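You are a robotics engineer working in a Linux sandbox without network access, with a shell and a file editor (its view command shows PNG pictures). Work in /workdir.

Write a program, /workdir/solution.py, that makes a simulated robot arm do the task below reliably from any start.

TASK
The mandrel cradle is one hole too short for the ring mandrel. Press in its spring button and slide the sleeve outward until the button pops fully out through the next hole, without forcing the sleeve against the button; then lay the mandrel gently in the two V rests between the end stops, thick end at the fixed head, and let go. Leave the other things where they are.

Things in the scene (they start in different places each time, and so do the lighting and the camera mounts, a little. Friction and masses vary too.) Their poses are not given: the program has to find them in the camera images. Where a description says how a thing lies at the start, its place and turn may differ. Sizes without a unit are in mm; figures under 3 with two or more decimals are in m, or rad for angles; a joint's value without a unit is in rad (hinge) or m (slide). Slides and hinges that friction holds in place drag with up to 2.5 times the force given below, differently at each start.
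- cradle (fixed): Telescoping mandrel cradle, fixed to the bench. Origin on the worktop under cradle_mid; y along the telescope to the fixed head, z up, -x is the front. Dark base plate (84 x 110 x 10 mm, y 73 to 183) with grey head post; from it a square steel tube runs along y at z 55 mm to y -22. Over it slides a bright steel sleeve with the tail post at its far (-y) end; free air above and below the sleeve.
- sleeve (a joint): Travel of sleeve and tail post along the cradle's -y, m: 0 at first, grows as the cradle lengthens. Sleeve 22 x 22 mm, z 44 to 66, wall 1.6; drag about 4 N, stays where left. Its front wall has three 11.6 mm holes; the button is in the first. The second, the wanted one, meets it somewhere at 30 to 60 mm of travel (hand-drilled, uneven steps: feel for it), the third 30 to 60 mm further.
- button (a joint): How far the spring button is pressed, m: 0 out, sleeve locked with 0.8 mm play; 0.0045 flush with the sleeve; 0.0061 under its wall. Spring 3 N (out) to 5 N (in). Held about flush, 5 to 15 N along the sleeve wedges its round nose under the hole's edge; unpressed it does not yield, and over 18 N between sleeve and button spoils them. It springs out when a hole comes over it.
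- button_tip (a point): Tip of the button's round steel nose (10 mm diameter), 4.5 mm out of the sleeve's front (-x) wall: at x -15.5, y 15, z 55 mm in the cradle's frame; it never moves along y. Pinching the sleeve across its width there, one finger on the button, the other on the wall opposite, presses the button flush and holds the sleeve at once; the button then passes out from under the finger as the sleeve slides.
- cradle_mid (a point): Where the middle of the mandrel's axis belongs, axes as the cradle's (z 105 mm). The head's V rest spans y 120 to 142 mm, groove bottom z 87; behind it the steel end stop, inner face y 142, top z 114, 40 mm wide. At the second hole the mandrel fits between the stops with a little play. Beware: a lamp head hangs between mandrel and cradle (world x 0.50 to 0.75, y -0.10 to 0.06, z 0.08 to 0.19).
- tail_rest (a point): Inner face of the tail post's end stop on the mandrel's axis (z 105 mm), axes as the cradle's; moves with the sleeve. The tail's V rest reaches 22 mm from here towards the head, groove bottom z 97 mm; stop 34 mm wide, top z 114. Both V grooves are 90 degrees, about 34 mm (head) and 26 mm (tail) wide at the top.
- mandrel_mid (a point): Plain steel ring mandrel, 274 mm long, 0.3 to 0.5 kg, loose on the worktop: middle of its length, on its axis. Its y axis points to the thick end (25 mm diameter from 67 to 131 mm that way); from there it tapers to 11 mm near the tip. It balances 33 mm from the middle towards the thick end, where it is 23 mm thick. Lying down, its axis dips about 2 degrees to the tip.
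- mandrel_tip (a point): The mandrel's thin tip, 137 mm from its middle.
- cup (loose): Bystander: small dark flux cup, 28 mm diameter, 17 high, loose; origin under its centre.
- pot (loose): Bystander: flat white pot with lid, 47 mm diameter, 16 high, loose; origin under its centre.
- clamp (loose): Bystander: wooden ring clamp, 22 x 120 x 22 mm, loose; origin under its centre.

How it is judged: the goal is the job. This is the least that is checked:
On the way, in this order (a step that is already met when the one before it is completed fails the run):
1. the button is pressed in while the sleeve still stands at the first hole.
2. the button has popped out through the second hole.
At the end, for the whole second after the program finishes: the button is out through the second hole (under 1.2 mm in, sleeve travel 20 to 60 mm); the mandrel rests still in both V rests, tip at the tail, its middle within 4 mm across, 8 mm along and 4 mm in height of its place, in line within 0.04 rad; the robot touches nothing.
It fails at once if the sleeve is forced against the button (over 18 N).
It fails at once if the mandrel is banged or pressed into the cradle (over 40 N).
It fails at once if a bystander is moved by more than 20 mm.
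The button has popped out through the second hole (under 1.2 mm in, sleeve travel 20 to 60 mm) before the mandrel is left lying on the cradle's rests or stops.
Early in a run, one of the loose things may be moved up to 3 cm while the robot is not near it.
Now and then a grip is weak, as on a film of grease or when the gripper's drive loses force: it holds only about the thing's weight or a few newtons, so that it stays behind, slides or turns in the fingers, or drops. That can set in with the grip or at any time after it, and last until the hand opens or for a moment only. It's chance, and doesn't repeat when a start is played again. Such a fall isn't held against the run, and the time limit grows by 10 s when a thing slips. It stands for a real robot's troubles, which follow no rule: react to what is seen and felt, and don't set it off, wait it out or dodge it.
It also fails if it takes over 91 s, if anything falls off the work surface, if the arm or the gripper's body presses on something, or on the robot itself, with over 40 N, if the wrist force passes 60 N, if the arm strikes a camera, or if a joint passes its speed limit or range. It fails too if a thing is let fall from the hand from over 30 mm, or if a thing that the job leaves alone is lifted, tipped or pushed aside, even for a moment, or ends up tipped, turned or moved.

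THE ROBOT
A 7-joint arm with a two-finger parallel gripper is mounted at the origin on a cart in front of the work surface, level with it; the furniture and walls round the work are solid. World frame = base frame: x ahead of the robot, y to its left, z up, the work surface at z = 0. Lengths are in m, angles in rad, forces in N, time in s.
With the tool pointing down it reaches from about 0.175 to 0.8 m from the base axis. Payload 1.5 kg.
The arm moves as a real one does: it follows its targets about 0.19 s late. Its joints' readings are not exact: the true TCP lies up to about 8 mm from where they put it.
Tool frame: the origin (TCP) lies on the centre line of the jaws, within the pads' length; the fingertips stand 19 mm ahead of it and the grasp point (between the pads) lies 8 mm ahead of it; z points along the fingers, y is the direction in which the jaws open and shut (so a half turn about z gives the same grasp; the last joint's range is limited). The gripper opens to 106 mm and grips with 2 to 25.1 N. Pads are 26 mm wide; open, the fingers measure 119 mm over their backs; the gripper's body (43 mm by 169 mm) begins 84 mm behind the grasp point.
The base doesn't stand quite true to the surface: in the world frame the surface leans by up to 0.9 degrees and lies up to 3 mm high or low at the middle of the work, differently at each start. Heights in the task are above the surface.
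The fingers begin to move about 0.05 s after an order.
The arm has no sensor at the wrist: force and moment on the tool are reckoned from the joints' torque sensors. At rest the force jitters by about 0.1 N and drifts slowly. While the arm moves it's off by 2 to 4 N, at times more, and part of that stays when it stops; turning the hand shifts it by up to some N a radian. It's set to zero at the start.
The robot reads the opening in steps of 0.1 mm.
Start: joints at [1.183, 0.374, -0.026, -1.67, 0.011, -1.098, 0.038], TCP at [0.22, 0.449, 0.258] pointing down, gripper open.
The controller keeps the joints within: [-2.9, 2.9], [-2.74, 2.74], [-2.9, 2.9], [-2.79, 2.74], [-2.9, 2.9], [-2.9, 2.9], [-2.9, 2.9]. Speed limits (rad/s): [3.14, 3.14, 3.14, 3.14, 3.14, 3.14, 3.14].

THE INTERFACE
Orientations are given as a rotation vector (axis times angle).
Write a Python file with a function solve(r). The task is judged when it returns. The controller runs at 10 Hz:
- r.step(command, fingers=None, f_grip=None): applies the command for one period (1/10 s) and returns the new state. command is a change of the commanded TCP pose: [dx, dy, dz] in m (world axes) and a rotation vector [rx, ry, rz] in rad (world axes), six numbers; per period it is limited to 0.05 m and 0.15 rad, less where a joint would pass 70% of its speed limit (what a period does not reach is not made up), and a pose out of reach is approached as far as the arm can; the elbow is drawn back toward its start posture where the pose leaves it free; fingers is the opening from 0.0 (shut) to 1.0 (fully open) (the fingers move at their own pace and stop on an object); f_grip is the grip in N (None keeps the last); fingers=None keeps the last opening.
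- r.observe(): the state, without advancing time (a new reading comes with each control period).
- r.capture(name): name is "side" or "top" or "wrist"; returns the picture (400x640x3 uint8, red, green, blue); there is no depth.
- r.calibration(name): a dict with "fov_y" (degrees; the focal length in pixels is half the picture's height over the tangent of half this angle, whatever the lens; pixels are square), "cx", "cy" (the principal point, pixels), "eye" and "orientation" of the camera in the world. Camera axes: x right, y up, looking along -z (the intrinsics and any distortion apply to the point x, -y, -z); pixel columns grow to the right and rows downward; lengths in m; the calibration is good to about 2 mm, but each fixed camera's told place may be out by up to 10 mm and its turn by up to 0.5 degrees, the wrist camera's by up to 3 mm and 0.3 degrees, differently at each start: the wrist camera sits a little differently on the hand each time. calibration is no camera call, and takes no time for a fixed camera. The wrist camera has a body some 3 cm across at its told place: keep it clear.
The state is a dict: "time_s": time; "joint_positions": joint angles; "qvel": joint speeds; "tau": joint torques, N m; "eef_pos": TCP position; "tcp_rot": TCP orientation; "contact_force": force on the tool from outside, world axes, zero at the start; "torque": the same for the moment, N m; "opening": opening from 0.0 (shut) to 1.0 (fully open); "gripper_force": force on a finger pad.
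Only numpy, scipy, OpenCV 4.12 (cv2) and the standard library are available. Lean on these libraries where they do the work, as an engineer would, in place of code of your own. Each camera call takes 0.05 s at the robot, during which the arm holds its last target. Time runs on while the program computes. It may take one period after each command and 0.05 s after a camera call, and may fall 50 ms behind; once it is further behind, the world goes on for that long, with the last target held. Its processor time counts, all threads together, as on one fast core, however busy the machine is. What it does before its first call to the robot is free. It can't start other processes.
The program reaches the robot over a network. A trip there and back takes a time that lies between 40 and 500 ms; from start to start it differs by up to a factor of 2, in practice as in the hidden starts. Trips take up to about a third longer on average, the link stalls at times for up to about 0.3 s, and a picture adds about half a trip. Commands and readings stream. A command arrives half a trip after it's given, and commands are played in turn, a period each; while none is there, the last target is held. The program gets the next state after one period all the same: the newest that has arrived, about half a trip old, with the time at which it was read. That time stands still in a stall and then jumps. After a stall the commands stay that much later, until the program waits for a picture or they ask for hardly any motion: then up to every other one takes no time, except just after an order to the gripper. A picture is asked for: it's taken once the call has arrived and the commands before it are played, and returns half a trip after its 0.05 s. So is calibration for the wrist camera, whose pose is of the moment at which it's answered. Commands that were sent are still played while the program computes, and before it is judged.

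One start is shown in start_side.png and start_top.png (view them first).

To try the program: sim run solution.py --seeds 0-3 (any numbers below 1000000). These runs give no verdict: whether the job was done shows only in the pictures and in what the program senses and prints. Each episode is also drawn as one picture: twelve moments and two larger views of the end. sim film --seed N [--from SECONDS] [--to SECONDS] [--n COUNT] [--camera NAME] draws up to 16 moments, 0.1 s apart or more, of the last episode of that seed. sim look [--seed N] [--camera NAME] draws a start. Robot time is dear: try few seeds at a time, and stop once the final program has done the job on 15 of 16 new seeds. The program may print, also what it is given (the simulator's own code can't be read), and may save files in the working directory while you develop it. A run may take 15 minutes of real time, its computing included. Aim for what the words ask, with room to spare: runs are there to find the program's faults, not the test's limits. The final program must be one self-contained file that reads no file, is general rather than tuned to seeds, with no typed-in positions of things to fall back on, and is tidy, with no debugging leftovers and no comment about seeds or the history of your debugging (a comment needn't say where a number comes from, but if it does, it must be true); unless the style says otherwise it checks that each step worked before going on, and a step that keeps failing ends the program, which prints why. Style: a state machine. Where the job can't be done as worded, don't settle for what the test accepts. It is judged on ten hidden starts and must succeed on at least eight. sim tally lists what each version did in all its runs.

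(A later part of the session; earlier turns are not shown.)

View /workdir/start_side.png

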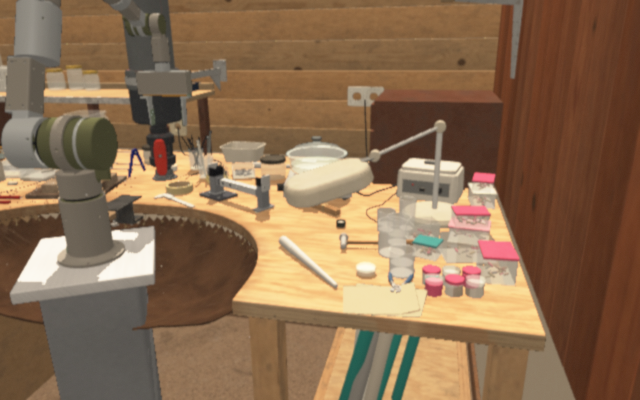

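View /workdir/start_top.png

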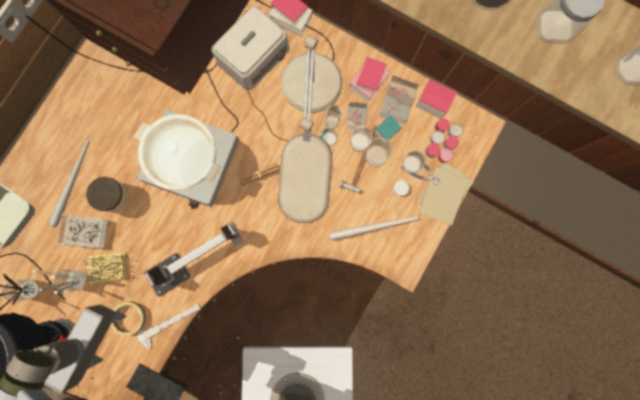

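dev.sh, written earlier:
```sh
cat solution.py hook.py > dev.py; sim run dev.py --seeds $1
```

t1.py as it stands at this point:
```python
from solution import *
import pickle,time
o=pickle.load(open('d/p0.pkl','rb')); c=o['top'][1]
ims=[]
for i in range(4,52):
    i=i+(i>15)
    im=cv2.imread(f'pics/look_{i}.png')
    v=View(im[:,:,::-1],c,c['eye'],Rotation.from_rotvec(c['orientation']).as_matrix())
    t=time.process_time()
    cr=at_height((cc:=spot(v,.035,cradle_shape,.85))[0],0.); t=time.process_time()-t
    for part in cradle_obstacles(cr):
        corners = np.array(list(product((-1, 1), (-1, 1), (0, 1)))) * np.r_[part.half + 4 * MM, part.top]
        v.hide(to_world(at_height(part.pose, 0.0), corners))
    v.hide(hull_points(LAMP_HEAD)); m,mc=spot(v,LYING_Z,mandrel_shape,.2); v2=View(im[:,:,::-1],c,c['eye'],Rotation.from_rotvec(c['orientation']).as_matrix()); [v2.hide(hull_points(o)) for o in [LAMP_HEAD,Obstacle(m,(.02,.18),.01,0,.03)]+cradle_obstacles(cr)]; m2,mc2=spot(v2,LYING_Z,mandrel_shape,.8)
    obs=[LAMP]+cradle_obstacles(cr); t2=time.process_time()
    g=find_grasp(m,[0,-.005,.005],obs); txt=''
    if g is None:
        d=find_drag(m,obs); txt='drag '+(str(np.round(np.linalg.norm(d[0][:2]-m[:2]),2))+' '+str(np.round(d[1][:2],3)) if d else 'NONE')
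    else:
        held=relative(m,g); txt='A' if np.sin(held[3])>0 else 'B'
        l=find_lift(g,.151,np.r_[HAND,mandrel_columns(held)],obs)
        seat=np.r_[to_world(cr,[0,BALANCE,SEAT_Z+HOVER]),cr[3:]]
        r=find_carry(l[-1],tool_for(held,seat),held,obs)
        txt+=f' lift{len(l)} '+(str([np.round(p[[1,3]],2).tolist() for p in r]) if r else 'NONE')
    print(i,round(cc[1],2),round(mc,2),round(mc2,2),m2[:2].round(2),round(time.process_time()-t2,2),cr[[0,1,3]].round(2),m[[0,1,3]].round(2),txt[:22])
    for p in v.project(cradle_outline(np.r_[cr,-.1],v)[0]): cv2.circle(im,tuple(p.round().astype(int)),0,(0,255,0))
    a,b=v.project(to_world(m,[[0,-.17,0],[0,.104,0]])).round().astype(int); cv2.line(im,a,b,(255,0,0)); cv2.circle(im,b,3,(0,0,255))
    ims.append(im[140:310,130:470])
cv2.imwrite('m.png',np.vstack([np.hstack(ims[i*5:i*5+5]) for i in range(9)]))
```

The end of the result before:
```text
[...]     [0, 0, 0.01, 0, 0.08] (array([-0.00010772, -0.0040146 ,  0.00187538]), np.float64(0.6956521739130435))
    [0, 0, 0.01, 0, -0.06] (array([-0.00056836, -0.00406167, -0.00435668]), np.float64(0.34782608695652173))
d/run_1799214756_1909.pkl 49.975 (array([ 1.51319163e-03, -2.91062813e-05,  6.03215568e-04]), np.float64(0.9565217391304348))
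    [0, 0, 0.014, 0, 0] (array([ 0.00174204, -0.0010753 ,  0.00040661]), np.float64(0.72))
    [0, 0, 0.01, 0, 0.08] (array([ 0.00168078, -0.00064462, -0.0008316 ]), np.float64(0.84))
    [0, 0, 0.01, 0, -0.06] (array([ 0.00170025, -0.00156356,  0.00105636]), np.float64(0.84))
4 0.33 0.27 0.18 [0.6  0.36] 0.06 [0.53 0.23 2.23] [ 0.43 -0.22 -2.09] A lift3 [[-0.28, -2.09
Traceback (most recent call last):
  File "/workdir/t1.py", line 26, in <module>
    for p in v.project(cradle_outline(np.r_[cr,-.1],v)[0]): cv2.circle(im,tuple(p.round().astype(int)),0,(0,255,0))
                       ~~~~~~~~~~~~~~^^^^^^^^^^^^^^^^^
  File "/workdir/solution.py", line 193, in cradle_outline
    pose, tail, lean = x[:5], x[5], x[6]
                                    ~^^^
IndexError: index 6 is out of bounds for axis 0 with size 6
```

```bash
cd /workdir; sed -i 's/np.r_\[cr,-.1\]/np.r_[cr,-.1,0]/' t1.py; python3 t1.py | cut -c1-110; bash dev.sh 22; bash dev.sh 5-8
```

```text
4 0.33 0.27 0.18 [0.6  0.36] 0.06 [0.53 0.23 2.23] [ 0.43 -0.22 -2.09] A lift3 [[-0.28, -2.09
5 0.31 0.22 0.18 [0.58 0.35] 0.01 [0.42 0.2  1.95] [ 0.54 -0.31 -1.33] A lift1 [[-0.2, 1.57],
6 0.31 0.26 0.17 [0.59 0.34] 0.01 [0.41 0.25 2.09] [ 0.45 -0.18  1.26] B lift3 [[-0.1, -1.57]
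7 0.3 0.25 0.18 [0.55 0.36] 0.01 [0.44 0.26 1.95] [ 0.45 -0.15  2.02] drag 0.02 [ 0.002 -0.0
8 0.31 0.23 0.18 [0.58 0.34] 0.01 [0.44 0.28 2.02] [ 0.44 -0.12  1.54] drag 0.04 [ 0.004 -0.0
9 0.29 0.27 0.18 [0.61 0.35] 0.05 [0.46 0.26 2.02] [ 0.47 -0.25 -2.02] A lift3 [[-0.28, -2.02
10 0.33 0.25 0.19 [0.6  0.38] 0.02 [0.47 0.31 2.02] [ 0.49 -0.29 -1.26] A lift1 [[-0.2, 1.57],
11 0.28 0.24 0.18 [0.57 0.36] 0.01 [0.38 0.28 2.16] [ 0.48 -0.2   2.16] B lift1 [[-0.15, -1.57
12 0.31 0.24 0.18 [0.59 0.33] 0.02 [0.48 0.25 2.16] [ 0.46 -0.24  1.82] A lift1 [[-0.05, 1.57]
13 0.26 0.23 0.16 [0.58 0.36] 0.01 [0.41 0.23 1.95] [ 0.48 -0.16  1.75] drag 0.01 [-0.007 -0.0
14 0.33 0.24 0.18 [0.62 0.22] 0.02 [0.46 0.3  1.95] [ 0.5  -0.34 -1.33] A lift1 [[-0.2, 1.57],
15 0.31 0.23 0.19 [0.6  0.35] 0.01 [0.48 0.27 1.95] [ 0.46 -0.16  1.95] A lift1 [[-0.1, 1.57],
17 0.29 0.24 0.17 [0.6  0.34] 0.01 [0.47 0.22 2.02] [ 0.48 -0.24  2.09] B lift1 [[-0.15, -1.57
18 0.32 0.27 0.17 [0.56 0.35] 0.02 [0.37 0.25 2.23] [ 0.49 -0.24 -1.33] A lift1 [[-0.25, 1.57]
19 0.24 0.23 0.18 [0.58 0.34] 0.05 [0.47 0.23 1.95] [ 0.46 -0.26 -2.09] A lift3 [[-0.28, -2.09
20 0.31 0.26 0.18 [0.59 0.34] 0.03 [0.42 0.24 2.02] [ 0.52 -0.19 -1.19] A lift3 [[-0.25, 1.57]
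21 0.28 0.27 0.17 [0.59 0.35] 0.01 [0.42 0.26 2.02] [ 0.51 -0.17  2.09] drag 0.01 [-0.013 -0.0
22 0.31 0.28 0.17 [0.65 0.21] 0.01 [0.46 0.23 1.95] [ 0.46 -0.14 -1.61] drag 0.02 [-0.001 -0.0
23 0.27 0.23 0.18 [0.58 0.35] 0.01 [0.44 0.28 1.95] [ 0.49 -0.26  1.54] A lift1 [[-0.15, 1.57]
24 0.33 0.26 0.17 [0.65 0.24] 0.03 [0.4  0.27 2.09] [ 0.47 -0.29 -2.65] A lift1 [[-0.25, 1.57]
25 0.27 0.26 0.17 [0.58 0.35] 0.02 [0.43 0.29 1.95] [ 0.46 -0.31 -2.58] A lift1 [[-0.2, 1.57],
26 0.3 0.21 0.18 [0.64 0.21] 0.02 [0.46 0.26 2.09] [ 0.47 -0.07  1.68] drag 0.09 [-0.011 -0.0
27 0.34 0.29 0.18 [0.66 0.24] 0.03 [0.5  0.28 1.95] [ 0.46 -0.27 -1.82] A lift3 [[-0.2, 1.57],
28 0.29 0.27 0.18 [0.67 0.21] 0.03 [0.49 0.27 2.09] [ 0.42 -0.3  -2.58] A lift1 [[-0.2, 1.57],
29 0.28 0.28 0.16 [0.6  0.36] 0.03 [0.5  0.23 2.02] [ 0.57 -0.24 -1.26] A lift3 [[-0.25, 1.57]
30 0.3 0.28 0.18 [0.58 0.35] 0.0 [0.39 0.24 2.16] [ 0.42 -0.13  1.54] A lift1 [[-0.0, 1.57],
31 0.32 0.27 0.18 [0.61 0.36] 0.04 [0.46 0.3  2.02] [ 0.51 -0.17 -1.19] A lift3 [[-0.25, 1.57]
32 0.31 0.28 0.18 [0.58 0.37] 0.03 [0.41 0.23 1.95] [ 0.42 -0.2  -1.82] A lift1 [[-0.25, 1.57]
33 0.31 0.25 0.18 [0.64 0.22] 0.02 [0.39 0.22 2.02] [ 0.4  -0.35  3.07] A lift1 [[-0.2, 1.57],
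34 0.29 0.27 0.17 [0.67 0.21] 0.02 [0.44 0.23 2.09] [ 0.51 -0.31 -0.91] A lift1 [[-0.2, 1.57],
35 0.29 0.2 0.18 [0.59 0.36] 0.06 [0.46 0.18 2.09] [ 0.52 -0.29 -1.19] A lift1 NONE
36 0.31 0.28 0.18 [0.66 0.23] 0.01 [0.46 0.26 2.02] [ 0.46 -0.24  0.49] A lift1 [[-0.2, 1.57],
37 0.32 0.27 0.19 [0.56 0.33] 0.02 [0.39 0.26 2.02] [ 0.43 -0.07  1.61] drag 0.07 [ 0.01  -0.0
38 0.25 0.25 0.18 [0.59 0.35] 0.03 [0.41 0.24 2.16] [ 0.46 -0.22 -1.75] A lift3 [[-0.24, -1.75
39 0.25 0.25 0.17 [0.59 0.36] 0.01 [0.45 0.3  2.23] [ 0.44 -0.19  1.95] A lift1 [[-0.0, 1.57],
40 0.29 0.26 0.18 [0.58 0.36] 0.02 [0.38 0.19 2.02] [ 0.49 -0.27 -1.75] A lift3 [[-0.2, 1.57],
41 0.31 0.27 0.18 [0.63 0.22] 0.03 [0.4  0.27 2.09] [ 0.45 -0.03  1.26] drag 0.08 [-0.037 -0.0
42 0.28 0.27 0.17 [0.57 0.34] 0.03 [0.44 0.26 2.16] [ 0.51 -0.26 -1.12] A lift1 [[-0.25, 1.57]
43 0.3 0.21 0.18 [0.59 0.33] 0.02 [0.5  0.26 2.09] [ 0.52 -0.34 -1.19] A lift1 [[-0.2, 1.57],
44 0.27 0.24 0.18 [0.59 0.33] 0.01 [0.46 0.22 1.95] [ 0.42 -0.3   2.02] B lift1 [[-0.0, -1.57]
45 0.31 0.24 0.17 [0.57 0.35] 0.0 [0.41 0.25 2.16] [ 0.46 -0.18  1.54] A lift1 [[-0.16, 1.54]
46 0.27 0.27 0.18 [0.58 0.35] 0.01 [0.37 0.26 2.09] [ 0.42 -0.11  1.82] drag 0.05 [ 0.011 -0.0
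47 0.29 0.25 0.18 [0.59 0.35] 0.05 [0.46 0.17 2.23] [ 0.53 -0.26  0.56] A lift1 NONE
48 0.33 0.28 0.18 [0.66 0.21] 0.03 [0.49 0.23 2.23] [ 0.56 -0.29 -1.26] A lift1 [[-0.25, 1.57]
49 0.32 0.28 0.18 [0.64 0.23] 0.01 [0.4  0.23 2.16] [ 0.47 -0.13  1.75] drag 0.04 [-0.009 -0.0
50 0.31 0.27 0.18 [0.6  0.34] 0.01 [0.42 0.23 2.16] [ 0.48 -0.2   1.61] B lift3 [[-0.15, -1.57
51 0.32 0.29 0.19 [0.58 0.34] 0.02 [0.46 0.26 2.02] [ 0.45 -0.32 -2.02] A lift1 [[-0.2, 1.57],
52 0.32 0.28 0.18 [0.56 0.34] 0.02 [0.37 0.23 2.16] [ 0.45 -0.27 -1.61] A lift1 [[-0.2, 1.57],
seed 22: ran (51.95 s, 1.1 s of it while the program computed)
  peaks (forces smoothed over 0.04 s; joint_speed as a share of its limit): {'wrist_N': 13.32, 'joint_speed': 0.54}
  printed:
      0.1 s  pads seen [-2.3  0.7 -1.4] mm from where they were expected (fit 0.81)
      0.4 s  cradle contrast 0.31
      2.9 s  cradle at [ 0.478  0.286 -0.004  2.125  0.006], tail stop -107.9 mm, button 4.2 mm out (fit 1.00)
      6.1 s  pinched 22.0 mm with 18 N
      9.9 s  the sleeve is caught after 34.1 mm; drag 7.9 N, greatest pull 12.5 N
     12.6 s  cradle at [ 0.477  0.286 -0.005  2.125  0.007], tail stop -142.6 mm, button 4.1 mm out (fit 1.00)
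     12.8 s  mandrel lead [ 0.54  -0.156  0.011 -1.466  0.   ] contrast 0.14
     18.9 s  mandrel at [ 0.537 -0.071  0.012  1.682  0.033] (fit 1.00)
     21.5 s  close look: [-0.4 -1.8 -0.1 -3.3  0. ] (fit 1.00)
     24.5 s  gripped 14.7 mm with 25 N
     24.5 s  drawing the mandrel out to where it can be grasped
     30.2 s  mandrel at [ 0.49  -0.175  0.009  1.678  0.031] (fit 1.00)
     31.9 s  close look: [-1.6 -0.2 -0.2 -2.9  0. ] (fit 1.00)
     34.4 s  gripped 21.8 mm with 25 N
     37.4 s  in the hand: [ 0.2  0.2 -9.2] mm, rise 0.022, was [ 0.   0.2 -9.8] 0.031, gap 21.8 (fit 0.97)
     42.1 s  in the hand: [ -0.1   0.2 -11.3] mm, rise -0.086, was [ 0.   0.2 -9.8] 0.031, gap 21.8 (fit 0.85)
     47.6 s  stopped 0.2 mm above the seat, pressing 11.6 N
     50.6 s  the mandrel lies 1.0 mm across, -1.1 mm along, -0.000 rad askew (fit 0.72)
     50.6 s  done: the mandrel lies in the lengthened cradle
    /workdir/d/run_1799214999_2095.pkl
seed 22 drawn, picture: /workdir/pics/film_9_22.png
1 run
seed 5: ran (54.87 s, 0.99 s of it while the program computed)
  peaks (forces smoothed over 0.04 s; joint_speed as a share of its limit): {'wrist_N': 17.9, 'joint_speed': 0.53}
  printed:
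      0.1 s  pads seen [ 0.9  1.  -1.2] mm from where they were expected (fit 0.80)
      0.6 s  cradle contrast 0.31
      3.0 s  cradle at [4.490e-01 3.010e-01 2.000e-03 2.009e+00 2.000e-02], tail stop -108.2 mm, button 4.1 mm out (fit 1.00)
      5.9 s  pinched 21.9 mm with 18 N
     10.7 s  the sleeve is caught after 34.5 mm; drag 11.3 N, greatest pull 16.7 N
     13.8 s  cradle at [4.49e-01 3.02e-01 1.00e-03 2.01e+00 2.40e-02], tail stop -143.4 mm, button 4.3 mm out (fit 1.00)
     14.0 s  mandrel lead [ 0.44  -0.108  0.011  1.536  0.   ] contrast 0.24
     20.1 s  mandrel at [ 0.447 -0.1    0.009  1.526  0.034] (fit 1.00)
     24.6 s  close look: [-0.3  1.7 -0.1 -2.7  0. ] (fit 1.00)
     27.2 s  gripped 17.9 mm with 25 N
     27.2 s  drawing the mandrel out to where it can be grasped
     32.7 s  mandrel at [ 0.45  -0.169  0.004  1.529  0.032] (fit 1.00)
     34.5 s  close look: [-1.3 -2.2  1.1 -4.4  0. ] (fit 1.00)
     36.9 s  gripped 21.7 mm with 26 N
     39.4 s  in the hand: [ -0.   -0.4 -10. ] mm, rise 0.039, was [  0.   -0.4 -10.5] 0.032, gap 21.7 (fit 1.00)
     44.2 s  in the hand: [-0.  -0.4 -9.7] mm, rise 0.034, was [  0.   -0.4 -10.5] 0.032, gap 21.7 (fit 0.74)
     50.6 s  stopped -2.1 mm above the seat, pressing 11.0 N
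     53.5 s  the mandrel lies -0.2 mm across, 2.6 mm along, -0.000 rad askew (fit 1.00)
     53.5 s  done: the mandrel lies in the lengthened cradle
    /workdir/d/run_1799215059_2121.pkl
seed 6: ran (44.39 s, 0.86 s of it while the program computed)
  peaks (forces smoothed over 0.04 s; joint_speed as a share of its limit): {'wrist_N': 12.59, 'joint_speed': 0.59}
  printed:
      0.1 s  pads seen [-1.3  1.2 -4.7] mm from where they were expected (fit 0.78)
      0.5 s  cradle contrast 0.28
      3.1 s  cradle at [4.52e-01 2.66e-01 2.00e-03 2.04e+00 1.00e-02], tail stop -109.0 mm, button 4.6 mm out (fit 1.00)
      6.0 s  pinched 22.0 mm with 18 N
      9.2 s  the sleeve is caught after 33.6 mm; drag 6.2 N, greatest pull 11.1 N
     12.2 s  cradle at [4.520e-01 2.660e-01 1.000e-03 2.041e+00 1.300e-02], tail stop -143.1 mm, button 4.4 mm out (fit 1.00)
     12.4 s  mandrel lead [ 0.492 -0.264  0.011 -2.025  0.   ] contrast 0.28
     18.8 s  mandrel at [ 0.497 -0.25   0.012 -2.01   0.029] (fit 1.00)
     20.6 s  close look: [-1.8 -1.2 -0.6 -2.3  0. ] (fit 1.00)
     23.3 s  gripped 21.9 mm with 25 N
     26.5 s  in the hand: [  0.    0.  -10.4] mm, rise 0.013, was [ 0.   0.  -9.6] 0.029, gap 21.9 (fit 1.00)
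     34.7 s  in the hand: [ -0.   0. -11.] mm, rise 0.018, was [ 0.   0.  -9.6] 0.029, gap 21.9 (fit 0.80)
     40.1 s  stopped 0.3 mm above the seat, pressing 11.4 N
     43.0 s  the mandrel lies 0.6 mm across, 2.8 mm along, -0.000 rad askew (fit 0.96)
     43.0 s  done: the mandrel lies in the lengthened cradle
    /workdir/d/run_1799215047_2120.pkl
seed 7: ran (42.41 s, 0.86 s of it while the program computed)
  peaks (forces smoothed over 0.04 s; joint_speed as a share of its limit): {'wrist_N': 12.31, 'joint_speed': 0.54}
  printed:
      0.1 s  pads seen [-1.3 -0.6 -3.1] mm from where they were expected (fit 0.79)
      0.6 s  cradle contrast 0.33
      3.0 s  cradle at [0.475 0.296 0.003 1.996 0.008], tail stop -107.9 mm, button 4.3 mm out (fit 1.00)
      6.0 s  pinched 22.0 mm with 18 N
      9.1 s  the sleeve is caught after 34.2 mm; drag 5.7 N, greatest pull 10.2 N
     11.9 s  cradle at [0.475 0.296 0.003 1.997 0.01 ], tail stop -142.4 mm, button 4.1 mm out (fit 1.00)
     12.2 s  mandrel lead [ 0.488 -0.32   0.011 -1.257  0.   ] contrast 0.26
     18.0 s  mandrel at [ 0.492 -0.315  0.008 -1.231  0.029] (fit 0.98)
     19.8 s  close look: [-1.1 -1.9 -0.8 -2.9  0. ] (fit 0.97)
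     23.0 s  gripped 21.9 mm with 25 N
     25.5 s  in the hand: [  0.1   0.1 -10.9] mm, rise -0.003, was [  0.    0.1 -10. ] 0.029, gap 21.9 (fit 0.98)
     33.0 s  in the hand: [  0.    0.2 -11.5] mm, rise 0.017, was [  0.    0.1 -10. ] 0.029, gap 21.9 (fit 0.77)
     38.1 s  stopped 0.5 mm above the seat, pressing 9.2 N
     41.0 s  the mandrel lies -0.1 mm across, 2.7 mm along, 0.001 rad askew (fit 1.00)
     41.0 s  done: the mandrel lies in the lengthened cradle
    /workdir/d/run_1799215046_2119.pkl
seed 8: ran (44.82 s, 0.9 s of it while the program computed)
  peaks (forces smoothed over 0.04 s; joint_speed as a share of its limit): {'wrist_N': 12.65, 'joint_speed': 0.57}
  printed:
      0.1 s  pads seen [-1.9 -0.9 -3. ] mm from where they were expected (fit 0.82)
      0.7 s  cradle contrast 0.29
      3.4 s  cradle at [ 4.01e-01  2.89e-01 -2.00e-03  2.16e+00  4.00e-03], tail stop -108.6 mm, button 4.1 mm out (fit 1.00)
      6.8 s  pinched 22.0 mm with 18 N
      9.8 s  the sleeve is caught after 33.7 mm; drag 6.9 N, greatest pull 14.0 N
     12.6 s  cradle at [ 0.4    0.289 -0.003  2.16   0.009], tail stop -143.2 mm, button 4.2 mm out (fit 1.00)
     13.0 s  mandrel lead [ 0.528 -0.22   0.011  2.164  0.   ] contrast 0.24
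     19.2 s  mandrel at [ 0.532 -0.204  0.01   2.146  0.03 ] (fit 1.00)
     24.0 s  close look: [-1.  -1.  -1.7 -2.8  0. ] (fit 1.00)
     26.9 s  gripped 22.0 mm with 25 N
     29.3 s  in the hand: [ 0.1  0.2 -9.9] mm, rise 0.030, was [  0.    0.2 -10. ] 0.030, gap 22.0 (fit 1.00)
     34.5 s  in the hand: [ 0.1  0.1 -9.5] mm, rise 0.003, was [  0.    0.2 -10. ] 0.030, gap 22.0 (fit 0.68)
     40.4 s  stopped -0.9 mm above the seat, pressing 10.2 N
     43.3 s  the mandrel lies 0.4 mm across, 1.6 mm along, 0.001 rad askew (fit 1.00)
     43.3 s  done: the mandrel lies in the lengthened cradle
    /workdir/d/run_1799215049_2124.pkl
seed 5 drawn, picture: /workdir/pics/film_13_5.png
seed 6 drawn, picture: /workdir/pics/film_13_6.png
seed 7 drawn, picture: /workdir/pics/film_13_7.png
seed 8 drawn, picture: /workdir/pics/film_13_8.png
4 run
```

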